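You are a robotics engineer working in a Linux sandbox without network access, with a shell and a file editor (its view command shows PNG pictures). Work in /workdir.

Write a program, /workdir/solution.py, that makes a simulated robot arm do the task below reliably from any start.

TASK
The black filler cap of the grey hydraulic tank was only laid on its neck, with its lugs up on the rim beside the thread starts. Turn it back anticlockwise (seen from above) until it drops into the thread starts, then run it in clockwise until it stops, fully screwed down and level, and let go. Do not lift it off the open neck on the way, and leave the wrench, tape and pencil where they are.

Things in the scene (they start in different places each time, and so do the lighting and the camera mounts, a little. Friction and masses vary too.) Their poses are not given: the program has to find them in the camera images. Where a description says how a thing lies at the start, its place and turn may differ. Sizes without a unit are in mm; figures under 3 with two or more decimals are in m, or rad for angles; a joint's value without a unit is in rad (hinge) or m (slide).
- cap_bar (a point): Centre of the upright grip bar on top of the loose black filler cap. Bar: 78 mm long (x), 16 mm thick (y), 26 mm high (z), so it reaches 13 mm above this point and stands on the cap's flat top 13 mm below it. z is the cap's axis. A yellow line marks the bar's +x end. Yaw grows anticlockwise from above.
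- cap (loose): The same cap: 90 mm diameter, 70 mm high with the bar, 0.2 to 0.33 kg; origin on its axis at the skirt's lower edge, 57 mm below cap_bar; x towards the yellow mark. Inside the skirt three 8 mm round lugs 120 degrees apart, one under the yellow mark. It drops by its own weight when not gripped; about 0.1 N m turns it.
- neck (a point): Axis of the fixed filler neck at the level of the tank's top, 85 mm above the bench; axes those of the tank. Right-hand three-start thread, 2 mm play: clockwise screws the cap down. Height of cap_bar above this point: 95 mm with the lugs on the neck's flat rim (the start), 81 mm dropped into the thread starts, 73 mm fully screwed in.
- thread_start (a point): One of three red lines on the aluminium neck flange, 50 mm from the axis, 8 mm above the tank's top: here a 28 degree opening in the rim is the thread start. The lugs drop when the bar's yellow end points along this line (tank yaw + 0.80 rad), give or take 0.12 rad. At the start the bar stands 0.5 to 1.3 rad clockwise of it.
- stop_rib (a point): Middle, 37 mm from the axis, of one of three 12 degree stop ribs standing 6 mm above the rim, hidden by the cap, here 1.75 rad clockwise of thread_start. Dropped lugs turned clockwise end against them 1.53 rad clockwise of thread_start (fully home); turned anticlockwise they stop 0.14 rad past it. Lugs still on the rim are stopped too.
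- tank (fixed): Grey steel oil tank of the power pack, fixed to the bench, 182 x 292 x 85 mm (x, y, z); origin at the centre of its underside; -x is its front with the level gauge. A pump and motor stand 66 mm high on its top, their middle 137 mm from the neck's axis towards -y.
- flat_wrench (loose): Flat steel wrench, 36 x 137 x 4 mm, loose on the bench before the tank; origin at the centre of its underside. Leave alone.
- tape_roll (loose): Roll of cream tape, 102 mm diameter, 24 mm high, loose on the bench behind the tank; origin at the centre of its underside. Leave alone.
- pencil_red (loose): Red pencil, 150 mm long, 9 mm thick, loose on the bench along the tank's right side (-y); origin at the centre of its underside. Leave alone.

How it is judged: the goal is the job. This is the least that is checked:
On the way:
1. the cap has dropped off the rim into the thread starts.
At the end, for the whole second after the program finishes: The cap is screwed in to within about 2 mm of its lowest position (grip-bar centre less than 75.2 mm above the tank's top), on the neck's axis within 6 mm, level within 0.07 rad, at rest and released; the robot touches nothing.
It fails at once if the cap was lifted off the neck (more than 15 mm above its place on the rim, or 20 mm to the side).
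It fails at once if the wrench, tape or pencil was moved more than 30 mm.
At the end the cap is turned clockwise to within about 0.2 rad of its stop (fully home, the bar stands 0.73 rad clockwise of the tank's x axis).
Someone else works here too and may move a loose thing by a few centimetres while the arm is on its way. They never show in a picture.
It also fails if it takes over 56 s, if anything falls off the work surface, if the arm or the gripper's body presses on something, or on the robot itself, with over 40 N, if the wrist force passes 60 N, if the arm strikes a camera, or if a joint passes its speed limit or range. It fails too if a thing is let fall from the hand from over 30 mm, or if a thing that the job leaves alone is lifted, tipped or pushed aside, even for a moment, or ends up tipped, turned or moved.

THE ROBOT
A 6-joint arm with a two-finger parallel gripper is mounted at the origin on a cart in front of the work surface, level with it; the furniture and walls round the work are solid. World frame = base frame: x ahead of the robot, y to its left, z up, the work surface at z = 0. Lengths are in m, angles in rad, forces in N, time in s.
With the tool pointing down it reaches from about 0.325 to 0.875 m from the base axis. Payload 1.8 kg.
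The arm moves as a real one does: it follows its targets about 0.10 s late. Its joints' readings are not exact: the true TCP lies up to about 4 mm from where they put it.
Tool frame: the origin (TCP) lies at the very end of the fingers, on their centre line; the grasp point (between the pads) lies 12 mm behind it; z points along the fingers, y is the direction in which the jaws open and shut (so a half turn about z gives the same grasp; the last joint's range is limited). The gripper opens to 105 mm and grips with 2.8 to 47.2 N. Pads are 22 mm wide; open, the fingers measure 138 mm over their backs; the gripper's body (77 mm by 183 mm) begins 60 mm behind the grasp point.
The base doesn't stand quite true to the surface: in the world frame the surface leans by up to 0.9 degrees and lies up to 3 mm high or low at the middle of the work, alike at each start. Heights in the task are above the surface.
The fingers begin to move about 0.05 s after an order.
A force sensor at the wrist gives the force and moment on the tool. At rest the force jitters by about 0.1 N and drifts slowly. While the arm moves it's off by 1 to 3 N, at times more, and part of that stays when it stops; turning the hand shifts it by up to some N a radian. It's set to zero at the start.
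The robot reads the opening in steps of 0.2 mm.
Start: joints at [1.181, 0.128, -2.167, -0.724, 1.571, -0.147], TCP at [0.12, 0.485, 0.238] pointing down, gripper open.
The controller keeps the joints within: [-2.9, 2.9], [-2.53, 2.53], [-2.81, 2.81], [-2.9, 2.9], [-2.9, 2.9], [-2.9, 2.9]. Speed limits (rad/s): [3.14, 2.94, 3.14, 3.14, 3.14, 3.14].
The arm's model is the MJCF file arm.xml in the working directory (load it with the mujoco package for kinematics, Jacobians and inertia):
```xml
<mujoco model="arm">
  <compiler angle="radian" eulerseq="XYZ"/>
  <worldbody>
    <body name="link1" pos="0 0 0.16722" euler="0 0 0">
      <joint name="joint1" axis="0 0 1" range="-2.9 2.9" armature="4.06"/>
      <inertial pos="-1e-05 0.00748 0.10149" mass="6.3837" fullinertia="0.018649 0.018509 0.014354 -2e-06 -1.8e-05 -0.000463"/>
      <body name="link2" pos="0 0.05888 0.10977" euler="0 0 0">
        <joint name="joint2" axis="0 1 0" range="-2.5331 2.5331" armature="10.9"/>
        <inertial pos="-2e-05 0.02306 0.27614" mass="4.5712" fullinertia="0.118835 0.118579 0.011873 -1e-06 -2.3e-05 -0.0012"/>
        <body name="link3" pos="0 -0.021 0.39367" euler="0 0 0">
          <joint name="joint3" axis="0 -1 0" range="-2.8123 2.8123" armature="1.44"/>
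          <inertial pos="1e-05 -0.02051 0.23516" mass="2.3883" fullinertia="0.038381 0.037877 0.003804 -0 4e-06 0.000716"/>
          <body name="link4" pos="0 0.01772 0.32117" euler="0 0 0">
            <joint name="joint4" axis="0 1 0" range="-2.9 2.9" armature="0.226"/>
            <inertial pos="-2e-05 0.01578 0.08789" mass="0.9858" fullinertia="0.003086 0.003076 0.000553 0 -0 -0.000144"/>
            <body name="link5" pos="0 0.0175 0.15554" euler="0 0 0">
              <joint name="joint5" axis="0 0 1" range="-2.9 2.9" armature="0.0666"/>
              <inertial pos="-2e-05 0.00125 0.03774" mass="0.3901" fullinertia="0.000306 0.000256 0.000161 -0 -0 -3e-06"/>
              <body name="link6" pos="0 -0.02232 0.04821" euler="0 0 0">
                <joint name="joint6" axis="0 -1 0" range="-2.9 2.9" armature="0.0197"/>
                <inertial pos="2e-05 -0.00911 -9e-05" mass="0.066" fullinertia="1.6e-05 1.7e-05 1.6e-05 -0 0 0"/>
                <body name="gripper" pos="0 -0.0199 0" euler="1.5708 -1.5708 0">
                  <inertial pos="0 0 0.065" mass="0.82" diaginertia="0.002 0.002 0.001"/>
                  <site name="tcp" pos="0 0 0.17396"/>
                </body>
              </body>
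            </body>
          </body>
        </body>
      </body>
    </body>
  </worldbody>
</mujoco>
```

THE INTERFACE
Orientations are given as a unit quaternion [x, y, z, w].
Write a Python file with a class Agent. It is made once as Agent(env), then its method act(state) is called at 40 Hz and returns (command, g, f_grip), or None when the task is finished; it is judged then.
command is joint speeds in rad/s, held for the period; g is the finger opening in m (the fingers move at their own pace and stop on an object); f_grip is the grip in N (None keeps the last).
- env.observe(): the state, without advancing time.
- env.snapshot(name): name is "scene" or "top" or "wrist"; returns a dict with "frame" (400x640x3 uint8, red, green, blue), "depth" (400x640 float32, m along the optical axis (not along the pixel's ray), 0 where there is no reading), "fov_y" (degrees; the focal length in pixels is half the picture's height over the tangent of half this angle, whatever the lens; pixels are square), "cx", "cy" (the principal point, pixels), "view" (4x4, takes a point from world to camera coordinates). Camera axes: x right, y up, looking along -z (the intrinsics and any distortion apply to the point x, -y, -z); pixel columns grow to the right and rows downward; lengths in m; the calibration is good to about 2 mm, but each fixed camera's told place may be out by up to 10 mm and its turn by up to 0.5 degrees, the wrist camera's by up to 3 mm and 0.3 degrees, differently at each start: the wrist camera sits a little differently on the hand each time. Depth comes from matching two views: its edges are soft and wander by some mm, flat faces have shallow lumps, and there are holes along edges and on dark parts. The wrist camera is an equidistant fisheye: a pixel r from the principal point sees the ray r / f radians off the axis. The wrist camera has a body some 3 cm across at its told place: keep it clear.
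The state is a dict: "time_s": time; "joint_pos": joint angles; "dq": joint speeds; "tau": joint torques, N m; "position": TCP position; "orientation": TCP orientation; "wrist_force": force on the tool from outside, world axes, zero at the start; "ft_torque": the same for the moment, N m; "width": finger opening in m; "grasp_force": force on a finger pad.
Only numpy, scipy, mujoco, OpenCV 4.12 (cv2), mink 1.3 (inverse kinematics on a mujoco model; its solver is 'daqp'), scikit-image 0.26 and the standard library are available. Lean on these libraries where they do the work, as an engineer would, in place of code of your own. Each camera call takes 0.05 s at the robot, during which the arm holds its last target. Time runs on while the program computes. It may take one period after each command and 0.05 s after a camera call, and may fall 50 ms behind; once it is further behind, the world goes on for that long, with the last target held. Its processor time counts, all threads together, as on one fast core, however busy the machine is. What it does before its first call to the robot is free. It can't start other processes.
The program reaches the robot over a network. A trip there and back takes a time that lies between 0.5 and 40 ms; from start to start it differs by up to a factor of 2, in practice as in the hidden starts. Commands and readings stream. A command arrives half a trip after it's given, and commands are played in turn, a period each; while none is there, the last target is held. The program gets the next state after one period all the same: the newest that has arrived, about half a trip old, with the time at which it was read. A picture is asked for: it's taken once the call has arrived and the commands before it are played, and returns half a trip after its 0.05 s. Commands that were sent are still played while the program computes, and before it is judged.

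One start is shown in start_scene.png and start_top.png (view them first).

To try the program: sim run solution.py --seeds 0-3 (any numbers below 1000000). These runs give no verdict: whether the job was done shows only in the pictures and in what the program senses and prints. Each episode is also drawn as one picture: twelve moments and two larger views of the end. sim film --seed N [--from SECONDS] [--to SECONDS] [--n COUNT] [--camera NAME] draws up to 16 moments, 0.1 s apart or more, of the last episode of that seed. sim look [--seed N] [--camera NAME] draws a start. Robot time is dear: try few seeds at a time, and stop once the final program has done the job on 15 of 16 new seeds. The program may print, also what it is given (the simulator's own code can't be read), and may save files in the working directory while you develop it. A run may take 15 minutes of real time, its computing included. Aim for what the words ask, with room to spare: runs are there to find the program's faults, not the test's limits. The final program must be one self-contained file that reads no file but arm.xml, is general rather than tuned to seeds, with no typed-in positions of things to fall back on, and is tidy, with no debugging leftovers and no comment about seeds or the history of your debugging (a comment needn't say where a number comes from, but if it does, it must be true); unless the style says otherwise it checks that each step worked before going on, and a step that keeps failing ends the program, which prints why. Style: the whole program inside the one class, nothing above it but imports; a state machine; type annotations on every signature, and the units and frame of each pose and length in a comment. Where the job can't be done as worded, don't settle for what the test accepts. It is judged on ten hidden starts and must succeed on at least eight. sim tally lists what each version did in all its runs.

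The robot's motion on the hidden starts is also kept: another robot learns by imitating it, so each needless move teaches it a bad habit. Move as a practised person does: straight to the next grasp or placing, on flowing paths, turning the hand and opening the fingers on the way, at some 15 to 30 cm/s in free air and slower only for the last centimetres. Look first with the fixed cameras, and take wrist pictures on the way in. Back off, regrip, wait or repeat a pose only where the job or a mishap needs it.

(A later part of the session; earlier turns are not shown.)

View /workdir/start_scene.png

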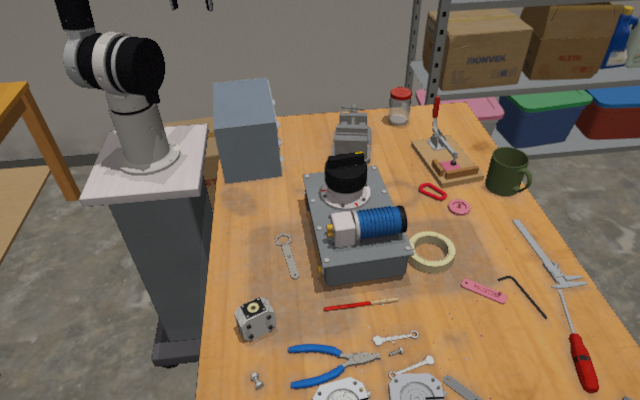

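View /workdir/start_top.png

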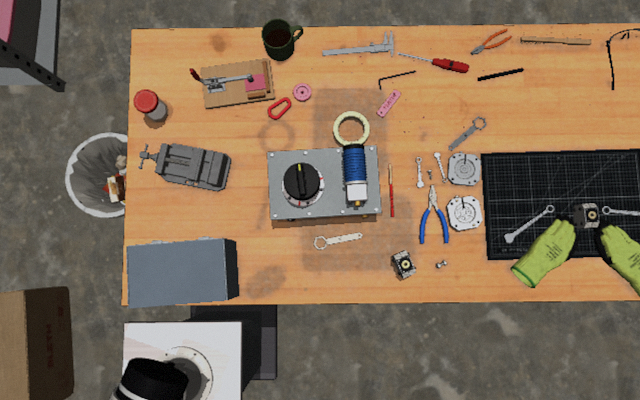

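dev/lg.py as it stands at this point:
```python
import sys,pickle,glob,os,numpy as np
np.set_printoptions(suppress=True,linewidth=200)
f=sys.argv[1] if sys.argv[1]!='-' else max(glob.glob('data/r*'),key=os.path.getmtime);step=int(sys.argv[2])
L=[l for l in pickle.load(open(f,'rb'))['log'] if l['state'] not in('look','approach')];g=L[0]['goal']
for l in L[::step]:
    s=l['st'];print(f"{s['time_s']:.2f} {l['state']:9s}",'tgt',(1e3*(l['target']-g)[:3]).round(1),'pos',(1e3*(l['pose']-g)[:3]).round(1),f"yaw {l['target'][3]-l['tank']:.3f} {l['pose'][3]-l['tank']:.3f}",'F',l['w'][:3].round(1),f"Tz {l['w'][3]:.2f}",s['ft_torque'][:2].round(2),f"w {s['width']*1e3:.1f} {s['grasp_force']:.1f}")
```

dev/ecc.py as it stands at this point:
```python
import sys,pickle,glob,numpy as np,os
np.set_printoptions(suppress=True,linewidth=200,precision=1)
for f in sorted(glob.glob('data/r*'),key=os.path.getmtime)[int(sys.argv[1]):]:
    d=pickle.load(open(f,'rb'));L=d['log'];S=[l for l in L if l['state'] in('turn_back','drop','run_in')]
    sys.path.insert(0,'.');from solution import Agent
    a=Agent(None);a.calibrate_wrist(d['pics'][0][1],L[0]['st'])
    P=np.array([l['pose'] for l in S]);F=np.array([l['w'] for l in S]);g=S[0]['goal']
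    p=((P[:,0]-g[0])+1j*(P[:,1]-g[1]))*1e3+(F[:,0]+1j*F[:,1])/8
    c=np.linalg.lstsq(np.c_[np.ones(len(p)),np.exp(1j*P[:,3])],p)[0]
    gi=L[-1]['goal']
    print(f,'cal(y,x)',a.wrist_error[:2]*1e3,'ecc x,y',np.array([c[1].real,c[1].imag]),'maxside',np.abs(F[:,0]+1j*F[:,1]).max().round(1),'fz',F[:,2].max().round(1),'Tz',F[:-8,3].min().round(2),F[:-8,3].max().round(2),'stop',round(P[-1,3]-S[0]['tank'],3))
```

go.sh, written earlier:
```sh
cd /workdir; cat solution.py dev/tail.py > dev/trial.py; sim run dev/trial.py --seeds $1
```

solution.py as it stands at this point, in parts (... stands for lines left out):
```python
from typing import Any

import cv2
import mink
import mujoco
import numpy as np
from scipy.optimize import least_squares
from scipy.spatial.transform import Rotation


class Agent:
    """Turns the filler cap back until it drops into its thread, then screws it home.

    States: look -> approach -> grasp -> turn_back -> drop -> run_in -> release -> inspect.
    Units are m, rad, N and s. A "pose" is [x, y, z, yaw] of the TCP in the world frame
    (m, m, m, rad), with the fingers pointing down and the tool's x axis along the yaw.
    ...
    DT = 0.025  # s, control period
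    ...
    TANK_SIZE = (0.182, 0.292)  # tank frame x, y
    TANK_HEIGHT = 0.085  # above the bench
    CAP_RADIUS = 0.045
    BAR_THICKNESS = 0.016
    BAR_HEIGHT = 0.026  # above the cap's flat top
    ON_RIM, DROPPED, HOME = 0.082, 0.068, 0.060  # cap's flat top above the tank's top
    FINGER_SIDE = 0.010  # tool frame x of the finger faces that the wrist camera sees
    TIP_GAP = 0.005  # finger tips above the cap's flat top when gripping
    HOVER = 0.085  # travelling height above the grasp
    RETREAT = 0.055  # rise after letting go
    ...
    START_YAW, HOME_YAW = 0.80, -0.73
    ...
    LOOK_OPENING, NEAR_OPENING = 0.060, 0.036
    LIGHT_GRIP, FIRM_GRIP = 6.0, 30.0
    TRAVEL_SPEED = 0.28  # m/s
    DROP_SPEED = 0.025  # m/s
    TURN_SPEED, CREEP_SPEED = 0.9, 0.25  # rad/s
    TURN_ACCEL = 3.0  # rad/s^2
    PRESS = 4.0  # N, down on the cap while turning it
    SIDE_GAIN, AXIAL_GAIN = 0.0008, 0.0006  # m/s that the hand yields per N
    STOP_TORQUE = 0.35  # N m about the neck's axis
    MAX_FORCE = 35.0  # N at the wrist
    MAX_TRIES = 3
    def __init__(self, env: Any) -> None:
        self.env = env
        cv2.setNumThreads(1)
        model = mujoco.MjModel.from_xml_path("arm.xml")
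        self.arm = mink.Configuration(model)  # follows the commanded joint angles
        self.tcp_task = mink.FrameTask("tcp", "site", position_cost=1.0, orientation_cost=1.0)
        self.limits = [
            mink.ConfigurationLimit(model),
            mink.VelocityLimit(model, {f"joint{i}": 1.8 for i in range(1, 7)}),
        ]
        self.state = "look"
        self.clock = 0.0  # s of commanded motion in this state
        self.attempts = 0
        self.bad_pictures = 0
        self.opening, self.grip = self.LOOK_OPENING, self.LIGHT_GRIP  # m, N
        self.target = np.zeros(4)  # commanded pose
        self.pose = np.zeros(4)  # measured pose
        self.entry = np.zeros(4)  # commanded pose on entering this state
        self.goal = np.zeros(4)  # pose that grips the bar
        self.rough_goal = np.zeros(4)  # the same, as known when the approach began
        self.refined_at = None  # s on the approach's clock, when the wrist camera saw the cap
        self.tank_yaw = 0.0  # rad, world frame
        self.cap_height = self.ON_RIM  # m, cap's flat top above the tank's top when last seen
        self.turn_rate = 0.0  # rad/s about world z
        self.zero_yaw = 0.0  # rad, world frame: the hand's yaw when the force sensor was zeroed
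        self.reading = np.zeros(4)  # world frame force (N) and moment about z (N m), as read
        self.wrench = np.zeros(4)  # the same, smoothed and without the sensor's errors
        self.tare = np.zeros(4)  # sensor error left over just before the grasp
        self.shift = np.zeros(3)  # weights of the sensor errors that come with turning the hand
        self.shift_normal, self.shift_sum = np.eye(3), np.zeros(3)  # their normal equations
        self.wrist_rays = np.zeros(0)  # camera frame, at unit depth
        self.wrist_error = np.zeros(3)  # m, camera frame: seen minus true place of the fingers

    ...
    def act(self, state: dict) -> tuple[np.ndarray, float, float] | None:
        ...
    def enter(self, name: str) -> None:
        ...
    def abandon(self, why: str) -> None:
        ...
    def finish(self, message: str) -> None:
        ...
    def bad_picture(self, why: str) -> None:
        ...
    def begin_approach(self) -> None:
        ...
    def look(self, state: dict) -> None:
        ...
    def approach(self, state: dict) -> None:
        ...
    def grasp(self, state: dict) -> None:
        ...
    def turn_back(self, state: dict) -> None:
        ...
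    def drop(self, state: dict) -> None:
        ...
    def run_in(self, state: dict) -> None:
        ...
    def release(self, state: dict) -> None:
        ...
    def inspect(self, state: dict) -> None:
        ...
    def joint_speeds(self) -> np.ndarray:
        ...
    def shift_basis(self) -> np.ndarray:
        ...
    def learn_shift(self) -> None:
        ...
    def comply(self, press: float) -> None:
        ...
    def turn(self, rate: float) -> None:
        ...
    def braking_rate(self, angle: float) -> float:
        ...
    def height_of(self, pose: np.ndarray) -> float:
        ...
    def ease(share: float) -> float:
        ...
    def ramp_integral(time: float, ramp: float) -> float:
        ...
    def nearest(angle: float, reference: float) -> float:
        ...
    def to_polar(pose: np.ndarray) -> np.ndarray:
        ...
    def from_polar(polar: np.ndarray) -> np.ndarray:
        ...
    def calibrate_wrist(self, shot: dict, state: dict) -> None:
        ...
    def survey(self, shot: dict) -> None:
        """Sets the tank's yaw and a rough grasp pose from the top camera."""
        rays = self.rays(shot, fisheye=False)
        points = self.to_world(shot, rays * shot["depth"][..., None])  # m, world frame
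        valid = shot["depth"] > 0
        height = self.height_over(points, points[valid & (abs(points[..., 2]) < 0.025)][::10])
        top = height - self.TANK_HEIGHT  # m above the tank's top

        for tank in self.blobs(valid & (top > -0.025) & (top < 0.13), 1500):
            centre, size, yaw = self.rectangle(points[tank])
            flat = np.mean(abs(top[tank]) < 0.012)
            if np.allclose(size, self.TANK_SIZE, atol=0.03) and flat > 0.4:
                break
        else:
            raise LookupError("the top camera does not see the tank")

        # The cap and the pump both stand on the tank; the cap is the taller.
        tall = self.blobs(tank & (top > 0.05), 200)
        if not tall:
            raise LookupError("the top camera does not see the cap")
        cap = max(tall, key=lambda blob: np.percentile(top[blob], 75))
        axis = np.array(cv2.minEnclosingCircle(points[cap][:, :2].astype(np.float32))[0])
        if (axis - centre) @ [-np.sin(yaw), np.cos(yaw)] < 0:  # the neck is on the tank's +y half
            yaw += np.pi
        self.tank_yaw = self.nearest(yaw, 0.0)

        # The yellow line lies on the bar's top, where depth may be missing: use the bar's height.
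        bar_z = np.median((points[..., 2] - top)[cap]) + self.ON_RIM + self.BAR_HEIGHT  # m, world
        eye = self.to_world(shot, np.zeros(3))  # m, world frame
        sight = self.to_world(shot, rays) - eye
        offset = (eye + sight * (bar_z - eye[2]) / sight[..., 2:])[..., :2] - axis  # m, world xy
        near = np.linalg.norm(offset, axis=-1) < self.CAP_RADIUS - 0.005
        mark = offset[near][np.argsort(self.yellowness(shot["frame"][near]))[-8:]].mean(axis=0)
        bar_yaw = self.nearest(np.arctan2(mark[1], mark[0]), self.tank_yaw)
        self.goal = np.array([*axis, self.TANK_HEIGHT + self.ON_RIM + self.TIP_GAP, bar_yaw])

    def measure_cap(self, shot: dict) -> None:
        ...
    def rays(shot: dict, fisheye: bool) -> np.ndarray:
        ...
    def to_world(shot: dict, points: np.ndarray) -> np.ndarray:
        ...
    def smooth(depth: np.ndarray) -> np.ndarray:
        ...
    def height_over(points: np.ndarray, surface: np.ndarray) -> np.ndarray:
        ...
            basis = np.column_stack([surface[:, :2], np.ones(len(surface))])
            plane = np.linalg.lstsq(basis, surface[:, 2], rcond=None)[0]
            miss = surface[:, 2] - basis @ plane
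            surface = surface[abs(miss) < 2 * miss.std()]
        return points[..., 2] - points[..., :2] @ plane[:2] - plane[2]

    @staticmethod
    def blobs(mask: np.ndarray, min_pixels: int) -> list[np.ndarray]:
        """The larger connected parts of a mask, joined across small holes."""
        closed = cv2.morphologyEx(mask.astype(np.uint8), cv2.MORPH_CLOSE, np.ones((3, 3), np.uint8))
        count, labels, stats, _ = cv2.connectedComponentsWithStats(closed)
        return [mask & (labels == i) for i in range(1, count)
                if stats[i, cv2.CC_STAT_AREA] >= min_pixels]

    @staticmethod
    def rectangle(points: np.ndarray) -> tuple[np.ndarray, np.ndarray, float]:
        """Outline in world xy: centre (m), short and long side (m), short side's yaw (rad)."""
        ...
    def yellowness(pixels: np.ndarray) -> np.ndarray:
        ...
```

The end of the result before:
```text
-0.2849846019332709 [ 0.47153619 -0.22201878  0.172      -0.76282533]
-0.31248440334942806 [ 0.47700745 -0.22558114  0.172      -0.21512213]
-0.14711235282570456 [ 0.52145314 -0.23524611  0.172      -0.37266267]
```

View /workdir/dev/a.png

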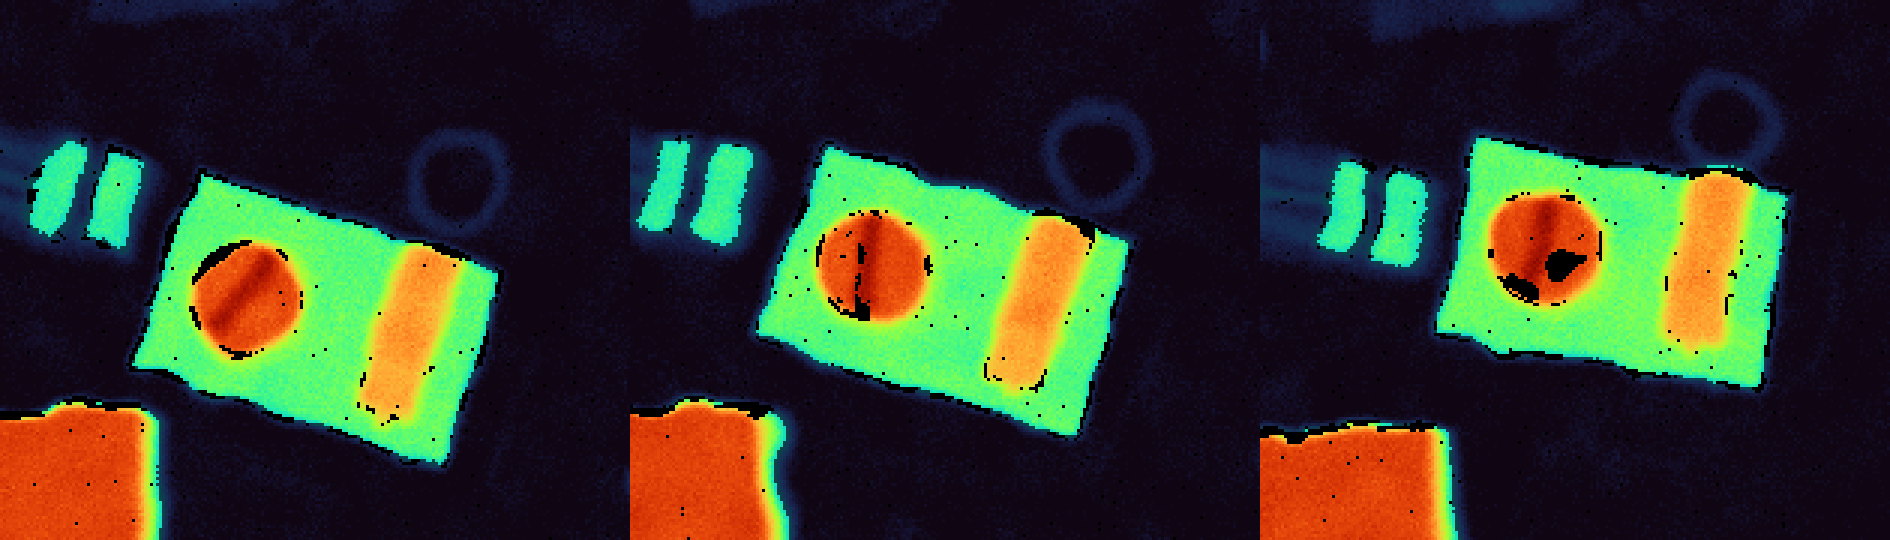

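```bash
cd /workdir; cp solution.py dev/prev.py; python - <<'E'
s=open('solution.py').read()
def rep(a,b):
    global s
    assert s.count(a)==1,a
    s=s.replace(a,b)
rep("(top < 0.13), 1500):","(top < 0.13), 1500, 7):")
rep('''        tall = self.blobs(tank & (top > 0.05), 200)
''','''        tall = self.blobs(convex_hull_image(tank) & valid & (top > 0.05), 200, 1)
''')
rep("import Rotation\n","import Rotation\nfrom skimage.morphology import convex_hull_image\n")
rep('''min_pixels: int) -> list[np.ndarray]:
        """The larger connected parts of a mask, joined across small holes."""
        closed = cv2.morphologyEx(mask.astype(np.uint8), cv2.MORPH_CLOSE, np.ones((3, 3), np.uint8))
        count, labels, stats, _ = cv2.connectedComponentsWithStats(closed)
''','''min_pixels: int, min_width: int) -> list[np.ndarray]:
        """The larger parts of a mask, joined across small holes and cut at narrow bridges."""
        solid = cv2.morphologyEx(mask.astype(np.uint8), cv2.MORPH_CLOSE, np.ones((3, 3)))
        solid = cv2.morphologyEx(solid, cv2.MORPH_OPEN, np.ones((min_width, min_width)))
        count, labels, stats, _ = cv2.connectedComponentsWithStats(solid)
''')
rep("self.refined_at = None  # s on the approach's clock, when the wrist camera saw the cap","self.refined_at: float | None = None  # s into the approach: the wrist camera saw the cap")
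rep('''        self.goal = np.array([*axis, self''','''        self.goal = np.array([*axis, self''')
open('solution.py','w').write(s)
E
python - <<'E'
import sys,pickle,glob,time,numpy as np;sys.path[:0]=['/workdir','/workdir/dev']
import solution,prev
np.set_printoptions(precision=3,suppress=True)
for f in sorted(glob.glob('data/[prw]*')):
    d=pickle.load(open(f,'rb'));s=d['top'] if 'top' in d else d['pics'][1][1]
    a=solution.Agent(None);b=prev.Agent(None);t=time.time();a.survey(s);t=time.time()-t;b.survey(s)
    print(f,round(a.tank_yaw-b.tank_yaw,3),a.goal-b.goal,round(t,2))
E
sed -n 1,235p solution.py
```

```text
data/p0.pkl 0.01 [0. 0. 0. 0.] 0.05
data/p1.pkl -0.005 [0. 0. 0. 0.] 0.05
data/p2.pkl 0.0 [0. 0. 0. 0.] 0.04
data/p3.pkl -0.007 [0. 0. 0. 0.] 0.04
data/p4.pkl 0.0 [0. 0. 0. 0.] 0.04
data/p5.pkl 0.0 [0. 0. 0. 0.] 0.04
data/p6.pkl -0.013 [0. 0. 0. 0.] 0.04
data/r2752912325.pkl -0.007 [0. 0. 0. 0.] 0.04
data/r2841665156.pkl -0.007 [0. 0. 0. 0.] 0.04
data/r2843062656.pkl 0.0 [0. 0. 0. 0.] 0.04
data/r2845301175.pkl -0.005 [0. 0. 0. 0.] 0.04
data/r2885704905.pkl -0.005 [0. 0. 0. 0.] 0.04
data/r2886134323.pkl 0.017 [0. 0. 0. 0.] 0.04
data/r2886789756.pkl -0.015 [0. 0. 0. 0.] 0.04
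data/r2887425013.pkl -0.012 [0. 0. 0. 0.] 0.04
data/r2904434924.pkl -0.004 [0. 0. 0. 0.] 0.04
data/r3014694924.pkl 0.0 [0. 0. 0. 0.] 0.04
data/w0.pkl -0.0 [0. 0. 0. 0.] 0.04
data/w1.pkl -0.0 [0. 0. 0. 0.] 0.04
data/w2.pkl 0.0 [0. 0. 0. 0.] 0.04
data/w3.pkl 0.019 [0. 0. 0. 0.] 0.04
from typing import Any

import cv2
import mink
import mujoco
import numpy as np
from scipy.optimize import least_squares
from scipy.spatial.transform import Rotation
from skimage.morphology import convex_hull_image


class Agent:
    """Turns the filler cap back until it drops into its thread, then screws it home.

    States: look -> approach -> grasp -> turn_back -> drop -> run_in -> release -> inspect.
    Units are m, rad, N and s. A "pose" is [x, y, z, yaw] of the TCP in the world frame
    (m, m, m, rad), with the fingers pointing down and the tool's x axis along the yaw.
    """

    DT = 0.025  # s, control period

    # Lengths in m; heights are along the neck's axis.
    TANK_SIZE = (0.182, 0.292)  # tank frame x, y
    TANK_HEIGHT = 0.085  # above the bench
    CAP_RADIUS = 0.045
    BAR_THICKNESS = 0.016
    BAR_HEIGHT = 0.026  # above the cap's flat top
    ON_RIM, DROPPED, HOME = 0.082, 0.068, 0.060  # cap's flat top above the tank's top
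    FINGER_SIDE = 0.010  # tool frame x of the finger faces that the wrist camera sees
    TIP_GAP = 0.005  # finger tips above the cap's flat top when gripping
    HOVER = 0.085  # travelling height above the grasp
    RETREAT = 0.055  # rise after letting go

    # Yaw of the bar's yellow end in the tank frame, rad.
    START_YAW, HOME_YAW = 0.80, -0.73

    # Finger openings in m, grips in N.
    LOOK_OPENING, NEAR_OPENING = 0.060, 0.036
    LIGHT_GRIP, FIRM_GRIP = 6.0, 30.0

    TRAVEL_SPEED = 0.28  # m/s
    DROP_SPEED = 0.025  # m/s
    TURN_SPEED, CREEP_SPEED = 0.9, 0.25  # rad/s
    TURN_ACCEL = 3.0  # rad/s^2
    PRESS = 4.0  # N, down on the cap while turning it
    SIDE_GAIN, AXIAL_GAIN = 0.0008, 0.0006  # m/s that the hand yields per N
    STOP_TORQUE = 0.35  # N m about the neck's axis
    MAX_FORCE = 35.0  # N at the wrist
    MAX_TRIES = 3

    def __init__(self, env: Any) -> None:
        self.env = env
        cv2.setNumThreads(1)
        model = mujoco.MjModel.from_xml_path("arm.xml")
        self.arm = mink.Configuration(model)  # follows the commanded joint angles
        self.tcp_task = mink.FrameTask("tcp", "site", position_cost=1.0, orientation_cost=1.0)
        self.limits = [
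            mink.ConfigurationLimit(model),
            mink.VelocityLimit(model, {f"joint{i}": 1.8 for i in range(1, 7)}),
        ]
        self.state = "look"
        self.clock = 0.0  # s of commanded motion in this state
        self.attempts = 0
        self.bad_pictures = 0
        self.opening, self.grip = self.LOOK_OPENING, self.LIGHT_GRIP  # m, N
        self.target = np.zeros(4)  # commanded pose
        self.pose = np.zeros(4)  # measured pose
        self.entry = np.zeros(4)  # commanded pose on entering this state
        self.goal = np.zeros(4)  # pose that grips the bar
        self.rough_goal = np.zeros(4)  # the same, as known when the approach began
        self.refined_at: float | None = None  # s into the approach: the wrist camera saw the cap
        self.tank_yaw = 0.0  # rad, world frame
        self.cap_height = self.ON_RIM  # m, cap's flat top above the tank's top when last seen
        self.turn_rate = 0.0  # rad/s about world z
        self.zero_yaw = 0.0  # rad, world frame: the hand's yaw when the force sensor was zeroed
        self.reading = np.zeros(4)  # world frame force (N) and moment about z (N m), as read
        self.wrench = np.zeros(4)  # the same, smoothed and without the sensor's errors
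        self.tare = np.zeros(4)  # sensor error left over just before the grasp
        self.shift = np.zeros(3)  # weights of the sensor errors that come with turning the hand
        self.shift_normal, self.shift_sum = np.eye(3), np.zeros(3)  # their normal equations
        self.wrist_rays = np.zeros(0)  # camera frame, at unit depth
        self.wrist_error = np.zeros(3)  # m, camera frame: seen minus true place of the fingers

    # ---------------------------------------------------------------- state machine

    def act(self, state: dict) -> tuple[np.ndarray, float, float] | None:
        axes = Rotation.from_quat(state["orientation"]).as_matrix()
        yaw = self.nearest(np.arctan2(axes[1, 0], axes[0, 0]), self.target[3])
        self.pose = np.append(state["position"], yaw)
        self.reading = np.append(state["wrist_force"], state["ft_torque"][2])
        contact = self.reading - self.shift_basis() @ self.shift - self.tare
        self.wrench += 0.5 * (contact - self.wrench)
        if np.linalg.norm(self.wrench[:3]) > self.MAX_FORCE and self.state != "release":
            self.abandon(f"the wrist force passed {self.MAX_FORCE:.0f} N")

        self.clock += self.DT
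        getattr(self, self.state)(state)
        if self.state == "done":
            return None
        return self.joint_speeds(), self.opening, self.grip

    def enter(self, name: str) -> None:
        self.state, self.clock, self.entry = name, 0.0, self.target.copy()

    def abandon(self, why: str) -> None:
        """Lets go and backs off; the inspection then decides whether to try again."""
        print(f"{self.state} failed: {why}")
        self.enter("release")

    def finish(self, message: str) -> None:
        print(message)
        self.enter("done")

    def bad_picture(self, why: str) -> None:
        self.bad_pictures += 1
        if self.bad_pictures >= 2 * self.MAX_TRIES:
            self.finish(f"Giving up in {self.state}: {why}")

    def begin_approach(self) -> None:
        self.attempts += 1
        self.rough_goal, self.refined_at = self.goal.copy(), None
        self.opening, self.grip = self.LOOK_OPENING, self.LIGHT_GRIP
        self.enter("approach")

    def look(self, state: dict) -> None:
        """Finds the tank and cap from above and calibrates the wrist camera, at rest."""
        self.arm.update(state["joint_pos"])
        self.target, self.zero_yaw = self.pose.copy(), self.pose[3]
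        try:
            self.calibrate_wrist(self.env.snapshot("wrist"), state)
            self.survey(self.env.snapshot("top"))
        except LookupError as error:
            self.bad_picture(str(error))
        else:
            self.begin_approach()

    def approach(self, state: dict) -> None:
        """Swings round the base and down on to the bar, with one wrist picture on the way."""
        ramp, lead, descent, blend = 0.8, 0.4, 1.1, 0.55  # s
        start = self.to_polar(self.entry)
        span = self.to_polar(self.rough_goal) - start
        length = np.hypot(span[0], span[1] * (start[0] + span[0] / 2))  # m along the arc
        cruise = max(length / self.TRAVEL_SPEED, ramp)  # s
        descent_from = cruise + ramp - lead  # s

        if self.pose[2] > self.goal[2] + self.BAR_HEIGHT:
            self.learn_shift()
        if self.refined_at is None and self.clock >= descent_from:
            try:
                self.measure_cap(self.env.snapshot("wrist"))
                self.refined_at = self.clock
                self.opening = self.NEAR_OPENING
            except LookupError as error:
                self.bad_picture(str(error))

        done = (self.ramp_integral(self.clock, ramp)
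                - self.ramp_integral(self.clock - cruise, ramp)) / cruise
        self.target = self.from_polar(start + done * (span + [0, 0, self.HOVER, 0]))
        if self.refined_at is not None:
            since = self.clock - self.refined_at
            self.target += self.ease(since / blend) * (self.goal - self.rough_goal)
            self.target[2] -= self.ease(since / descent) * self.HOVER
            if since > descent and np.linalg.norm((self.pose - self.goal)[:3]) < 0.002:
                self.opening = 0.0
                self.enter("grasp")
            elif since > descent + 1.0:
                self.abandon("the hand did not reach the bar")

    def grasp(self, state: dict) -> None:
        """Closes lightly, lets the hand centre itself on the bar, then grips firmly."""
        if state["width"] > self.BAR_THICKNESS + 0.010:
            self.tare += 0.5 * self.wrench
            self.wrench *= 0.5
        else:
            self.comply(0.0)
        on_bar = abs(state["width"] - self.BAR_THICKNESS) < 0.003
        if on_bar and state["grasp_force"] > 0.5 * self.LIGHT_GRIP:
            self.grip = self.FIRM_GRIP
        if on_bar and state["grasp_force"] > 0.6 * self.FIRM_GRIP:
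            self.turn_rate = 0.0
            on_rim = self.cap_height > self.DROPPED + 0.003
            self.enter("turn_back" if on_rim else "run_in")
        elif self.clock > 2.0:
            self.abandon(f"the bar is not in the fingers (opening {state['width']:.4f} m)")

    def turn_back(self, state: dict) -> None:
        """Turns anticlockwise, pressing lightly, until the lugs are over the thread starts."""
        left = self.tank_yaw + self.START_YAW - self.target[3]  # rad
        self.turn(self.braking_rate(left))
        self.comply(self.PRESS)
        if abs(left) < 0.03:
            self.enter("drop")
        elif self.wrench[3] < -2 * self.STOP_TORQUE or self.clock > 5.0:
            self.abandon("the cap does not turn back")

    def drop(self, state: dict) -> None:
        """Follows the cap down into the thread starts until it bears there."""
        self.turn(self.braking_rate(self.tank_yaw + self.START_YAW - self.target[3]))
        self.comply(self.PRESS)
        left = self.height_of(self.target) - self.DROPPED + 0.002  # m, allowing for the arm's give
        bearing = self.wrench[2] > self.PRESS / 2
        if not bearing:
            self.target[2] -= np.clip(6.0 * left, 0.002, self.DROP_SPEED) * self.DT
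        if bearing and self.height_of(self.pose) < self.DROPPED + 0.003:
            self.enter("run_in")
        elif self.clock > 4.0:
            self.abandon("the cap did not drop into the thread starts")

    def run_in(self, state: dict) -> None:
        """Turns clockwise, sinking with the thread, until the stop is felt."""
        left = self.pose[3] - self.tank_yaw - self.HOME_YAW  # rad
        self.turn(min(self.braking_rate(0.12 - left), -self.CREEP_SPEED))
        pitch = (self.DROPPED - self.HOME) / (self.START_YAW - self.HOME_YAW)  # m/rad
        self.target[2] += pitch * self.turn_rate * self.DT
        self.comply(self.PRESS)
        if left < 0.12 and self.wrench[3] > self.STOP_TORQUE:
            self.enter("release")
        elif self.wrench[3] > 2 * self.STOP_TORQUE:
            self.abandon(f"the cap jammed {left:.2f} rad short of home")
        elif left < -0.25 or self.clock > 6.0:
            self.abandon("no stop was felt")

    def release(self, state: dict) -> None:
        """Opens the fingers and rises clear of the bar."""
        wait, rise = 0.2, 0.7  # s
        self.opening = self.LOOK_OPENING
        self.target[2] = self.entry[2] + self.RETREAT * self.ease((self.clock - wait) / rise)
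        if self.clock > wait + rise:
            self.enter("inspect")

    def inspect(self, state: dict) -> None:
        """Measures the released cap, and ends or goes for it again."""
        try:
            self.measure_cap(self.env.snapshot("wrist"))
        except LookupError as error:
```

```bash
cd /workdir; sed -i 's/\[:3\]) < 0.002:/[:3]) < 0.003:/' solution.py; sim run solution.py --seeds 100-107
```

```text
seed 100: ran (12.06 s)
  peaks (forces smoothed over 0.04 s; joint_speed as a share of its limit): {'wrist_N': 16.0, 'joint_speed': 0.29}
  printed:
    The cap is screwed down: +0.0 mm and +0.02 rad from home
seed 101: ran (12.19 s)
  peaks (forces smoothed over 0.04 s; joint_speed as a share of its limit): {'wrist_N': 9.42, 'joint_speed': 0.29}
  printed:
    The cap is screwed down: -0.2 mm and +0.02 rad from home
seed 102: ran (12.05 s)
  peaks (forces smoothed over 0.04 s; joint_speed as a share of its limit): {'wrist_N': 15.55, 'joint_speed': 0.29}
  printed:
    The cap is screwed down: +0.1 mm and +0.02 rad from home
seed 103: ran (11.9 s)
  peaks (forces smoothed over 0.04 s; joint_speed as a share of its limit): {'wrist_N': 32.16, 'joint_speed': 0.29}
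  printed:
    The cap is screwed down: +0.2 mm and +0.00 rad from home
seed 104: ran (12.45 s)
  peaks (forces smoothed over 0.04 s; joint_speed as a share of its limit): {'wrist_N': 6.3, 'joint_speed': 0.29}
  printed:
    The cap is screwed down: -0.3 mm and -0.04 rad from home
seed 105: ran (12.25 s)
  peaks (forces smoothed over 0.04 s; joint_speed as a share of its limit): {'wrist_N': 12.06, 'joint_speed': 0.29}
  printed:
    The cap is screwed down: -0.1 mm and -0.00 rad from home
seed 106: ran (12.31 s)
  peaks (forces smoothed over 0.04 s; joint_speed as a share of its limit): {'wrist_N': 13.76, 'joint_speed': 0.29}
  printed:
    The cap is screwed down: -0.1 mm and +0.02 rad from home
seed 107: ran (12.02 s)
  peaks (forces smoothed over 0.04 s; joint_speed as a share of its limit): {'wrist_N': 13.3, 'joint_speed': 0.29}
  printed:
    The cap is screwed down: +0.0 mm and +0.00 rad from home
seed 100 drawn, picture: /workdir/pics/film_29_100.png
seed 101 drawn, picture: /workdir/pics/film_29_101.png
seed 102 drawn, picture: /workdir/pics/film_29_102.png
seed 103 drawn, picture: /workdir/pics/film_29_103.png
seed 104 drawn, picture: /workdir/pics/film_29_104.png
seed 105 drawn, picture: /workdir/pics/film_29_105.png
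seed 106 drawn, picture: /workdir/pics/film_29_106.png
seed 107 drawn, picture: /workdir/pics/film_29_107.png
8 run
```

```bash
cd /workdir; bash dev/go.sh 103; python dev/lg.py - 2 | head -95; python dev/ecc.py -1
```

```text
seed 103: ran (11.9 s)
  peaks (forces smoothed over 0.04 s; joint_speed as a share of its limit): {'wrist_N': 32.16, 'joint_speed': 0.29}
  printed:
    0.00 look->approach cpu 0.093 goal [ 0.3955 -0.2988  0.172   0.202 ] pose [0.12   0.4848 0.2376 1.328 ] h 0.1476 rel 1.070 [0. 0. 0. 0.]
    4.04 approach->approach cpu 0.012 goal [ 0.3923 -0.315   0.1701  0.2789] pose [ 0.4196 -0.2668  0.2562  0.2475] h 0.1685 rel -0.010 [-0.73 -0.77 -0.75 -0.01]
    5.31 approach->grasp cpu 0.000 goal [ 0.3923 -0.315   0.1701  0.2789] pose [ 0.3932 -0.3166  0.1721  0.2785] h 0.0844 rel 0.021 [-0.07  0.03 -0.16  0.  ]
    5.56 grasp->turn_back cpu 0.000 goal [ 0.3923 -0.315   0.1701  0.2789] pose [ 0.3929 -0.3163  0.1714  0.2785] h 0.0837 rel 0.021 [-0.03 -0.42  0.67  0.01]
    6.68 turn_back->drop cpu 0.000 goal [ 0.3923 -0.315   0.1701  0.2789] pose [ 0.3922 -0.3155  0.1694  0.9875] h 0.0817 rel 0.730 [ 0.11 -0.33 -2.36  0.01]
    7.23 drop->run_in cpu 0.000 goal [ 0.3923 -0.315   0.1701  0.2789] pose [ 0.3928 -0.3162  0.1571  1.056 ] h 0.0694 rel 0.798 [-4.92  5.19  9.48  0.01]
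    9.61 run_in->release cpu 0.000 goal [ 0.3923 -0.315   0.1701  0.2789] pose [ 0.3923 -0.3158  0.1494 -0.4847] h 0.0617 rel -0.742 [-1.06 -3.76  4.58  0.45]
    10.51 release->inspect cpu 0.000 goal [ 0.3923 -0.315   0.1701  0.2789] pose [ 0.3894 -0.3124  0.1936 -0.5181] h 0.1059 rel -0.776 [-0.06  0.01 -0.55  0.03]
    The cap is screwed down: +0.2 mm and +0.00 rad from home
    10.53 inspect->done cpu 0.012 goal [ 0.3919 -0.3156  0.1481 -0.4694] pose [ 0.3896 -0.3124  0.1955 -0.5177] h 0.1076 rel -0.775 [-0.07  0.22 -0.4   0.03]
    data/r3133083089.pkl tank 0.258 cal [ 0.2 -0.8 -0.3]
seed 103 drawn, picture: /workdir/pics/film_30_103.png
1 run
5.33 grasp     tgt [-0. -0. -0.] pos [ 0.8 -1.5  1.6] yaw 0.021 0.021 F [-0.1  0.1 -0. ] Tz -0.00 [-0.05  0.06] w 36.0 0.0
5.38 grasp     tgt [-0. -0. -0.] pos [ 0.7 -1.4  1.4] yaw 0.021 0.021 F [-0. -0.  0.] Tz -0.00 [-0.05  0.05] w 35.3 0.0
5.43 grasp     tgt [-0. -0. -0.] pos [ 0.7 -1.4  1.4] yaw 0.021 0.021 F [ 0.  -0.   0.1] Tz -0.00 [-0.07  0.05] w 29.5 0.0
5.48 grasp     tgt [ 0. -0.  0.] pos [ 0.6 -1.3  1.3] yaw 0.021 0.021 F [ 0.  -0.1  0.1] Tz 0.00 [-0.07  0.05] w 21.3 0.0
5.53 grasp     tgt [ 0. -0.  0.] pos [ 0.6 -1.3  1.3] yaw 0.021 0.021 F [ 0.1 -0.4  0.4] Tz 0.00 [-0.11  0.05] w 16.1 6.0
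5.58 turn_back tgt [ 0. -0. -0.] pos [ 0.6 -1.3  1.3] yaw 0.023 0.021 F [ 0.  -0.5  0.9] Tz 0.02 [-0.11  0.11] w 15.8 30.0
5.63 turn_back tgt [ 0.  -0.1 -0.1] pos [ 0.6 -1.2  1.3] yaw 0.033 0.021 F [ 0.2 -0.5  1.1] Tz 0.01 [-0.1  0.1] w 15.8 30.0
5.68 turn_back tgt [ 0.  -0.1 -0.2] pos [ 0.6 -1.2  1.3] yaw 0.049 0.023 F [ 0.4 -0.4  1.3] Tz 0.01 [-0.02  0.01] w 15.8 30.0
5.73 turn_back tgt [ 0.  -0.1 -0.3] pos [ 0.6 -1.2  1.3] yaw 0.074 0.030 F [0.5 0.3 2. ] Tz -0.00 [0.11 0.03] w 15.8 30.0
5.78 turn_back tgt [ 0.1 -0.  -0.3] pos [ 0.5 -1.2  1.3] yaw 0.106 0.044 F [0.3 0.5 2.2] Tz -0.02 [0.12 0.01] w 15.8 30.0
5.83 turn_back tgt [ 0.1 -0.  -0.4] pos [ 0.6 -1.1  1.3] yaw 0.145 0.065 F [0.5 0.3 2.2] Tz -0.03 [0.12 0.03] w 15.8 30.0
5.88 turn_back tgt [ 0.1 -0.  -0.4] pos [ 0.6 -1.1  1.3] yaw 0.190 0.093 F [0.6 0.6 2.1] Tz -0.03 [0.1  0.02] w 15.8 30.0
5.93 turn_back tgt [ 0.1  0.  -0.5] pos [ 0.6 -1.2  1.3] yaw 0.235 0.128 F [0.5 0.7 2.2] Tz -0.02 [0.1 0. ] w 15.8 30.0
5.98 turn_back tgt [ 0.1  0.  -0.5] pos [ 0.5 -1.1  1.3] yaw 0.280 0.168 F [0.5 0.3 1.8] Tz -0.02 [ 0.08 -0.01] w 15.8 30.0
6.03 turn_back tgt [ 0.2  0.  -0.6] pos [ 0.6 -1.2  1.3] yaw 0.325 0.211 F [0.6 0.1 1.7] Tz -0.03 [ 0.07 -0.01] w 15.8 30.0
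6.08 turn_back tgt [ 0.2  0.  -0.7] pos [ 0.6 -1.2  1.3] yaw 0.370 0.256 F [ 0.4 -0.   1.9] Tz -0.02 [ 0.05 -0.  ] w 15.8 30.0
6.13 turn_back tgt [ 0.2  0.  -0.7] pos [ 0.5 -1.2  1.3] yaw 0.415 0.300 F [0.4 0.  1.6] Tz -0.03 [ 0.04 -0.03] w 15.8 30.0
6.18 turn_back tgt [ 0.2  0.  -0.8] pos [ 0.6 -1.2  1.3] yaw 0.460 0.345 F [ 0.4 -0.1  1.2] Tz -0.03 [ 0.02 -0.04] w 15.8 30.0
6.23 turn_back tgt [ 0.2  0.  -0.9] pos [ 0.6 -1.2  1.3] yaw 0.505 0.390 F [ 0.3 -0.1  1.2] Tz -0.02 [ 0.02 -0.03] w 15.8 30.0
6.28 turn_back tgt [ 0.2  0.  -1. ] pos [ 0.6 -1.2  1.3] yaw 0.550 0.435 F [0.3 0.  1. ] Tz -0.01 [ 0.02 -0.05] w 15.8 30.0
6.33 turn_back tgt [ 0.3  0.  -1.1] pos [ 0.6 -1.1  1.3] yaw 0.592 0.480 F [0.4 0.2 0.7] Tz -0.02 [ 0.2  -0.03] w 15.8 30.0
6.38 turn_back tgt [ 0.3  0.1 -1.2] pos [ 0.5 -1.1  1.3] yaw 0.631 0.525 F [0.5 1.  0.7] Tz -0.02 [0.33 0.02] w 15.8 30.0
6.43 turn_back tgt [ 0.3  0.1 -1.3] pos [ 0.5 -1.1  1.2] yaw 0.666 0.567 F [0.2 1.  0.9] Tz -0.02 [ 0.28 -0.02] w 15.8 30.0
6.48 turn_back tgt [ 0.3  0.2 -1.4] pos [ 0.4 -1.   1. ] yaw 0.696 0.607 F [ 0.6  0.8 -0.4] Tz -0.00 [0.11 0.01] w 15.8 30.0
6.53 turn_back tgt [ 0.3  0.2 -1.6] pos [ 0.2 -0.8  0.5] yaw 0.723 0.644 F [ 0.5  0.2 -1.2] Tz 0.01 [0.02 0.02] w 15.8 30.0
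6.58 turn_back tgt [ 0.3  0.2 -1.7] pos [ 0.1 -0.7  0. ] yaw 0.746 0.676 F [ 0.3 -0.1 -2.1] Tz -0.00 [-0.04  0.01] w 15.8 30.0
6.63 turn_back tgt [ 0.3  0.2 -1.9] pos [-0.1 -0.5 -0.4] yaw 0.765 0.705 F [ 0.1 -0.3 -2.2] Tz 0.00 [-0.03 -0.  ] w 15.8 30.0
6.68 turn_back tgt [ 0.3  0.1 -2.1] pos [-0.1 -0.4 -0.7] yaw 0.780 0.730 F [ 0.1 -0.3 -2.4] Tz 0.01 [-0.01  0.03] w 15.8 30.0
6.73 drop      tgt [ 0.4  0.1 -3.6] pos [-0.  -0.6 -0.7] yaw 0.790 0.751 F [ 0.4 -0.5 -2.1] Tz 0.01 [-0.03  0.01] w 15.8 30.0
6.78 drop      tgt [ 0.4  0.1 -5. ] pos [ 0.1 -0.7 -0.8] yaw 0.795 0.768 F [ 0.1 -0.5 -1.8] Tz 0.00 [-0.01  0.01] w 15.8 30.0
6.83 drop      tgt [ 0.4  0.1 -6.4] pos [ 0.3 -0.9 -1.3] yaw 0.798 0.781 F [-0.1 -0.2 -1.6] Tz 0.01 [0.05 0.04] w 15.8 30.0
6.88 drop      tgt [ 0.4  0.1 -7.8] pos [ 0.3 -0.9 -2.5] yaw 0.799 0.789 F [-0.2  0.6 -1.6] Tz 0.02 [0.19 0.08] w 15.8 30.0
6.93 drop      tgt [ 0.4  0.1 -9.3] pos [ 0.2 -0.8 -4.1] yaw 0.799 0.793 F [ 0.2  0.4 -2.2] Tz 0.01 [0.07 0.03] w 15.8 30.0
6.98 drop      tgt [  0.4   0.1 -10.7] pos [ 0.2 -0.8 -5.9] yaw 0.800 0.796 F [ 0.2  0.2 -2.3] Tz 0.01 [0.03 0.02] w 15.8 30.0
7.03 drop      tgt [  0.4   0.1 -12.1] pos [ 0.2 -0.8 -7.7] yaw 0.800 0.797 F [ 0.4 -0.2 -2.3] Tz 0.01 [-0.02  0.01] w 15.8 30.0
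7.08 drop      tgt [  0.4   0.1 -13.4] pos [ 0.2 -0.8 -9.4] yaw 0.800 0.798 F [ 0.2  0.3 -2.2] Tz 0.01 [-0.01  0.01] w 15.8 30.0
7.13 drop      tgt [  0.4   0.1 -14.4] pos [  0.2  -0.9 -10.9] yaw 0.800 0.798 F [ 0.1  0.2 -1.9] Tz 0.02 [0.   0.02] w 15.8 30.0
7.18 drop      tgt [  0.4   0.1 -15.1] pos [  0.2  -0.8 -12.3] yaw 0.800 0.798 F [ 0.2  0.1 -1.9] Tz 0.01 [-0.01  0.02] w 15.8 30.0
7.23 drop      tgt [  0.3   0.3 -15.2] pos [  0.6  -1.2 -12.9] yaw 0.800 0.798 F [-4.9  5.2  9.5] Tz 0.01 [2.16 1.86] w 15.8 30.0
7.28 run_in    tgt [ -0.2   0.7 -14.7] pos [  0.7  -1.4 -13.1] yaw 0.794 0.798 F [-12.8  13.2  23.3] Tz -0.03 [3.42 3.24] w 16.0 30.2
7.33 run_in    tgt [ -0.7   1.3 -14.2] pos [  0.7  -1.4 -13.1] yaw 0.781 0.798 F [-13.6  13.8  25.6] Tz -0.05 [2.93 2.75] w 16.0 30.2
7.38 run_in    tgt [ -1.2   1.8 -13.6] pos [  0.7  -1.3 -13.1] yaw 0.761 0.797 F [-12.   12.3  25.6] Tz -0.01 [2.52 2.39] w 16.0 30.2
7.43 run_in    tgt [ -1.6   2.2 -13.1] pos [  0.6  -1.2 -13.1] yaw 0.733 0.788 F [-9.9 10.5 25.9] Tz 0.18 [2.08 1.86] w 16.0 30.2
7.48 run_in    tgt [ -1.9   2.6 -12.7] pos [  0.6  -1.2 -13.1] yaw 0.697 0.771 F [-7.1  7.8 24.7] Tz 0.25 [1.46 1.21] w 16.0 30.1
7.53 run_in    tgt [ -2.1   2.7 -12.4] pos [  0.4  -1.  -12.9] yaw 0.654 0.746 F [-3.4  2.7 18.1] Tz 0.19 [0.31 0.41] w 15.8 30.0
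7.58 run_in    tgt [ -2.2   2.7 -12.4] pos [  0.1  -0.7 -12.8] yaw 0.609 0.714 F [-1.8 -0.1 12.3] Tz 0.13 [0.12 0.29] w 15.8 30.0
7.63 run_in    tgt [ -2.2   2.7 -12.4] pos [ -0.3  -0.3 -12.8] yaw 0.564 0.676 F [-1.3 -0.6  9.4] Tz 0.10 [0.16 0.28] w 15.8 30.0
7.68 run_in    tgt [ -2.3   2.7 -12.5] pos [ -0.5  -0.  -12.8] yaw 0.519 0.634 F [-1.3 -0.7  8.5] Tz 0.09 [0.17 0.29] w 15.8 30.0
7.73 run_in    tgt [ -2.3   2.7 -12.6] pos [ -0.6   0.  -12.8] yaw 0.474 0.590 F [-1.4 -0.4  8.7] Tz 0.10 [0.18 0.32] w 15.8 30.0
7.78 run_in    tgt [ -2.4   2.7 -12.7] pos [ -0.6   0.1 -12.8] yaw 0.429 0.546 F [-0.6 -0.5  9. ] Tz 0.10 [0.12 0.24] w 15.8 30.0
7.83 run_in    tgt [ -2.4   2.6 -12.8] pos [ -0.7   0.2 -12.9] yaw 0.384 0.501 F [-0.6 -0.5  8.2] Tz 0.05 [0.09 0.07] w 15.8 30.0
7.88 run_in    tgt [ -2.4   2.6 -13. ] pos [ -0.9   0.3 -13.2] yaw 0.339 0.456 F [-0.1  0.   5.9] Tz 0.03 [ 0.09 -0.02] w 15.8 30.0
7.93 run_in    tgt [ -2.4   2.6 -13.2] pos [ -1.    0.6 -13.4] yaw 0.294 0.411 F [-0.1 -0.2  4. ] Tz 0.01 [ 0.07 -0.05] w 15.8 30.0
7.98 run_in    tgt [ -2.4   2.6 -13.5] pos [ -1.2   0.8 -13.6] yaw 0.249 0.366 F [ 1.4 -0.6  1.8] Tz 0.01 [-0.17 -0.46] w 15.8 30.0
8.03 run_in    tgt [ -2.3   2.6 -13.8] pos [ -1.3   0.8 -13.7] yaw 0.204 0.321 F [ 2.9 -1.6 -0.6] Tz 0.02 [-0.53 -0.77] w 15.8 30.0
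8.08 run_in    tgt [ -2.1   2.5 -14.2] pos [ -1.2   0.8 -13.6] yaw 0.159 0.276 F [ 3.8 -2.6 -1.8] Tz 0.05 [-0.65 -1.05] w 15.8 30.0
8.13 run_in    tgt [ -1.9   2.3 -14.6] pos [ -1.2   0.8 -13.6] yaw 0.114 0.231 F [ 5.  -3.7 -2.2] Tz 0.06 [-0.89 -1.25] w 15.8 30.0
8.18 run_in    tgt [ -1.7   2.2 -15.1] pos [ -1.2   0.8 -13.6] yaw 0.069 0.186 F [ 5.4 -4.4 -2.2] Tz 0.06 [-0.95 -1.19] w 15.8 30.0
8.23 run_in    tgt [ -1.5   2.  -15.5] pos [ -1.2   0.8 -13.6] yaw 0.024 0.141 F [ 5.9 -4.4 -2.8] Tz 0.07 [-0.78 -1.34] w 15.8 30.0
8.28 run_in    tgt [ -1.3   1.8 -16. ] pos [ -1.1   0.8 -13.7] yaw -0.021 0.096 F [ 6.4 -3.6 -5.4] Tz 0.11 [-0.5  -1.54] w 15.8 30.0
8.33 run_in    tgt [ -1.    1.7 -16.5] pos [ -1.1   0.7 -14. ] yaw -0.066 0.051 F [ 5.9 -3.3 -4.9] Tz 0.09 [-0.52 -1.16] w 15.8 30.0
8.38 run_in    tgt [ -0.8   1.6 -17. ] pos [ -1.1   0.6 -14.6] yaw -0.111 0.006 F [ 3.5 -2.6 -2.7] Tz 0.04 [-0.42 -0.47] w 15.8 30.0
8.43 run_in    tgt [ -0.7   1.5 -17.4] pos [ -1.    0.6 -15.3] yaw -0.156 -0.040 F [ 2.9 -2.2 -1.8] Tz 0.03 [-0.48 -0.51] w 15.8 30.0
8.48 run_in    tgt [ -0.6   1.4 -17.8] pos [ -1.    0.5 -15.8] yaw -0.201 -0.085 F [ 2.8 -2.2 -1.6] Tz 0.04 [-0.47 -0.5 ] w 15.8 30.0
8.53 run_in    tgt [ -0.5   1.3 -18.2] pos [ -0.9   0.4 -16.4] yaw -0.246 -0.130 F [ 2.7 -1.4 -1.6] Tz 0.04 [-0.44 -0.43] w 15.8 30.0
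8.58 run_in    tgt [ -0.4   1.3 -18.6] pos [ -0.9   0.4 -16.9] yaw -0.291 -0.175 F [ 1.9 -1.1 -0.9] Tz 0.02 [-0.24 -0.18] w 15.8 30.0
8.63 run_in    tgt [ -0.4   1.3 -18.9] pos [ -0.8   0.3 -17.3] yaw -0.336 -0.220 F [ 1.2 -0.7  0.1] Tz 0.01 [-0.07  0.  ] w 15.8 30.0
8.68 run_in    tgt [ -0.3   1.3 -19.3] pos [ -0.7   0.2 -17.7] yaw -0.381 -0.265 F [ 0.4 -0.2  0.3] Tz 0.01 [0.03 0.18] w 15.8 30.0
8.73 run_in    tgt [ -0.3   1.3 -19.6] pos [ -0.6   0.1 -18. ] yaw -0.426 -0.310 F [ 0.  -0.1  1.1] Tz 0.01 [0.01 0.19] w 15.8 30.0
8.78 run_in    tgt [ -0.3   1.3 -19.9] pos [ -0.5  -0.  -18.2] yaw -0.471 -0.355 F [-0.   0.2  1.6] Tz 0.02 [0.06 0.17] w 15.8 30.0
8.83 run_in    tgt [ -0.3   1.3 -20.2] pos [ -0.4  -0.1 -18.5] yaw -0.511 -0.400 F [-0.1  0.3  0.7] Tz 0.02 [0.03 0.15] w 15.8 30.0
8.88 run_in    tgt [ -0.4   1.3 -20.5] pos [ -0.4  -0.2 -18.7] yaw -0.548 -0.444 F [-0.2  0.1  0.5] Tz 0.02 [0.01 0.17] w 15.8 30.0
8.93 run_in    tgt [ -0.4   1.3 -20.8] pos [ -0.3  -0.3 -19. ] yaw -0.579 -0.486 F [-0.3  0.2  0.3] Tz 0.02 [0.01 0.15] w 15.8 30.0
8.98 run_in    tgt [ -0.4   1.3 -21. ] pos [ -0.2  -0.4 -19.2] yaw -0.606 -0.524 F [-0.2  0.4  0.9] Tz 0.01 [0.04 0.15] w 15.8 30.0
9.03 run_in    tgt [ -0.4   1.3 -21.2] pos [ -0.1  -0.5 -19.4] yaw -0.627 -0.557 F [0.2 0.2 0.6] Tz 0.02 [0.02 0.12] w 15.8 30.0
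9.08 run_in    tgt [ -0.4   1.3 -21.4] pos [ -0.   -0.5 -19.6] yaw -0.642 -0.587 F [0.5 0.3 0.6] Tz 0.03 [0.01 0.13] w 15.8 30.0
9.13 run_in    tgt [ -0.3   1.3 -21.6] pos [  0.   -0.6 -19.7] yaw -0.655 -0.610 F [0.2 0.6 0.1] Tz 0.02 [0.01 0.14] w 15.8 30.0
9.18 run_in    tgt [ -0.3   1.4 -21.8] pos [  0.1  -0.7 -19.9] yaw -0.667 -0.629 F [-0.1  0.4 -0.3] Tz 0.03 [0.03 0.11] w 15.8 30.0
9.23 run_in    tgt [ -0.3   1.4 -22. ] pos [  0.1  -0.7 -20. ] yaw -0.680 -0.644 F [ 0.5 -0.1  0.1] Tz 0.03 [-0.02  0.11] w 15.8 30.0
9.28 run_in    tgt [ -0.3   1.4 -22.1] pos [  0.   -0.6 -20.2] yaw -0.692 -0.659 F [0.3 0.  1.8] Tz 0.03 [0.08 0.14] w 15.8 30.0
9.33 run_in    tgt [ -0.3   1.4 -22.2] pos [ -0.   -0.6 -20.3] yaw -0.705 -0.673 F [-0.1  0.2  3.4] Tz 0.04 [0.14 0.23] w 15.8 30.0
9.38 run_in    tgt [ -0.3   1.4 -22.3] pos [  0.   -0.6 -20.4] yaw -0.717 -0.686 F [-0.4  0.2  4.1] Tz 0.03 [0.18 0.2 ] w 15.8 30.0
9.43 run_in    tgt [ -0.3   1.4 -22.3] pos [ -0.   -0.6 -20.5] yaw -0.730 -0.699 F [-0.2  0.2  4.5] Tz 0.03 [0.18 0.15] w 15.8 30.0
9.48 run_in    tgt [ -0.3   1.4 -22.4] pos [  0.   -0.6 -20.6] yaw -0.742 -0.712 F [ 0.3 -0.   4.7] Tz 0.03 [0.1  0.06] w 15.8 30.0
9.53 run_in    tgt [ -0.3   1.3 -22.4] pos [  0.   -0.7 -20.6] yaw -0.755 -0.724 F [ 0.8 -1.5  3.9] Tz 0.10 [-0.29 -0.08] w 15.8 30.0
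9.58 run_in    tgt [ -0.3   1.2 -22.5] pos [  0.   -0.8 -20.6] yaw -0.767 -0.736 F [-0.2 -2.9  4.1] Tz 0.32 [-0.68  0.27] w 15.8 30.1
9.63 release   tgt [ -0.3   1.2 -22.5] pos [  0.   -0.8 -20.6] yaw -0.774 -0.748 F [-1.7 -4.4  5. ] Tz 0.59 [-0.95  0.64] w 16.0 30.2
9.68 release   tgt [ -0.3   1.2 -22.5] pos [  0.   -0.9 -20.7] yaw -0.774 -0.760 F [-2.  -5.1  5.7] Tz 0.75 [-1.04  0.64] w 16.0 30.5
9.73 release   tgt [ -0.3   1.2 -22.5] pos [ -0.1  -0.4 -21.2] yaw -0.774 -0.770 F [-0.5 -1.5  1.4] Tz 0.21 [-0.04  0.17] w 19.2 0.0
9.78 release   tgt [ -0.3   1.2 -22.5] pos [ -0.4  -0.1 -21.7] yaw -0.774 -0.773 F [-0.3 -0.4  0.5] Tz 0.07 [-0.08  0.17] w 26.4 0.0
9.83 release   tgt [ -0.3   1.2 -22.3] pos [ -0.5  -0.  -21.9] yaw -0.774 -0.775 F [-0.3 -0.1  0.2] Tz 0.04 [-0.08  0.14] w 35.1 0.0
9.88 release   tgt [ -0.3   1.2 -20.8] pos [ -0.6  -0.  -22. ] yaw -0.774 -0.775 F [-0.  -0.1  0.1] Tz 0.03 [-0.08  0.12] w 44.4 0.0
9.93 release   tgt [ -0.3   1.2 -17.9] pos [ -0.5  -0.  -22. ] yaw -0.774 -0.776 F [ 0.  -0.1  0.1] Tz 0.03 [-0.08  0.12] w 53.5 0.0
9.98 release   tgt [ -0.3   1.2 -13.9] pos [ -0.6   0.1 -22.1] yaw -0.774 -0.776 F [ 0.3 -0.3  0.7] Tz 0.03 [-0.12  0.09] w 57.8 0.0
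10.03 release   tgt [-0.3  1.2 -9.1] pos [ -1.8   1.4 -23.1] yaw -0.774 -0.776 F [ 0.5 -0.  -0.4] Tz 0.03 [-0.09  0.11] w 59.3 0.0
data/r3133083089.pkl cal(y,x) [ 0.2 -0.8] ecc x,y [-0.  0.] maxside 19.9 fz 26.1 Tz -0.05 0.25 stop -0.742
```

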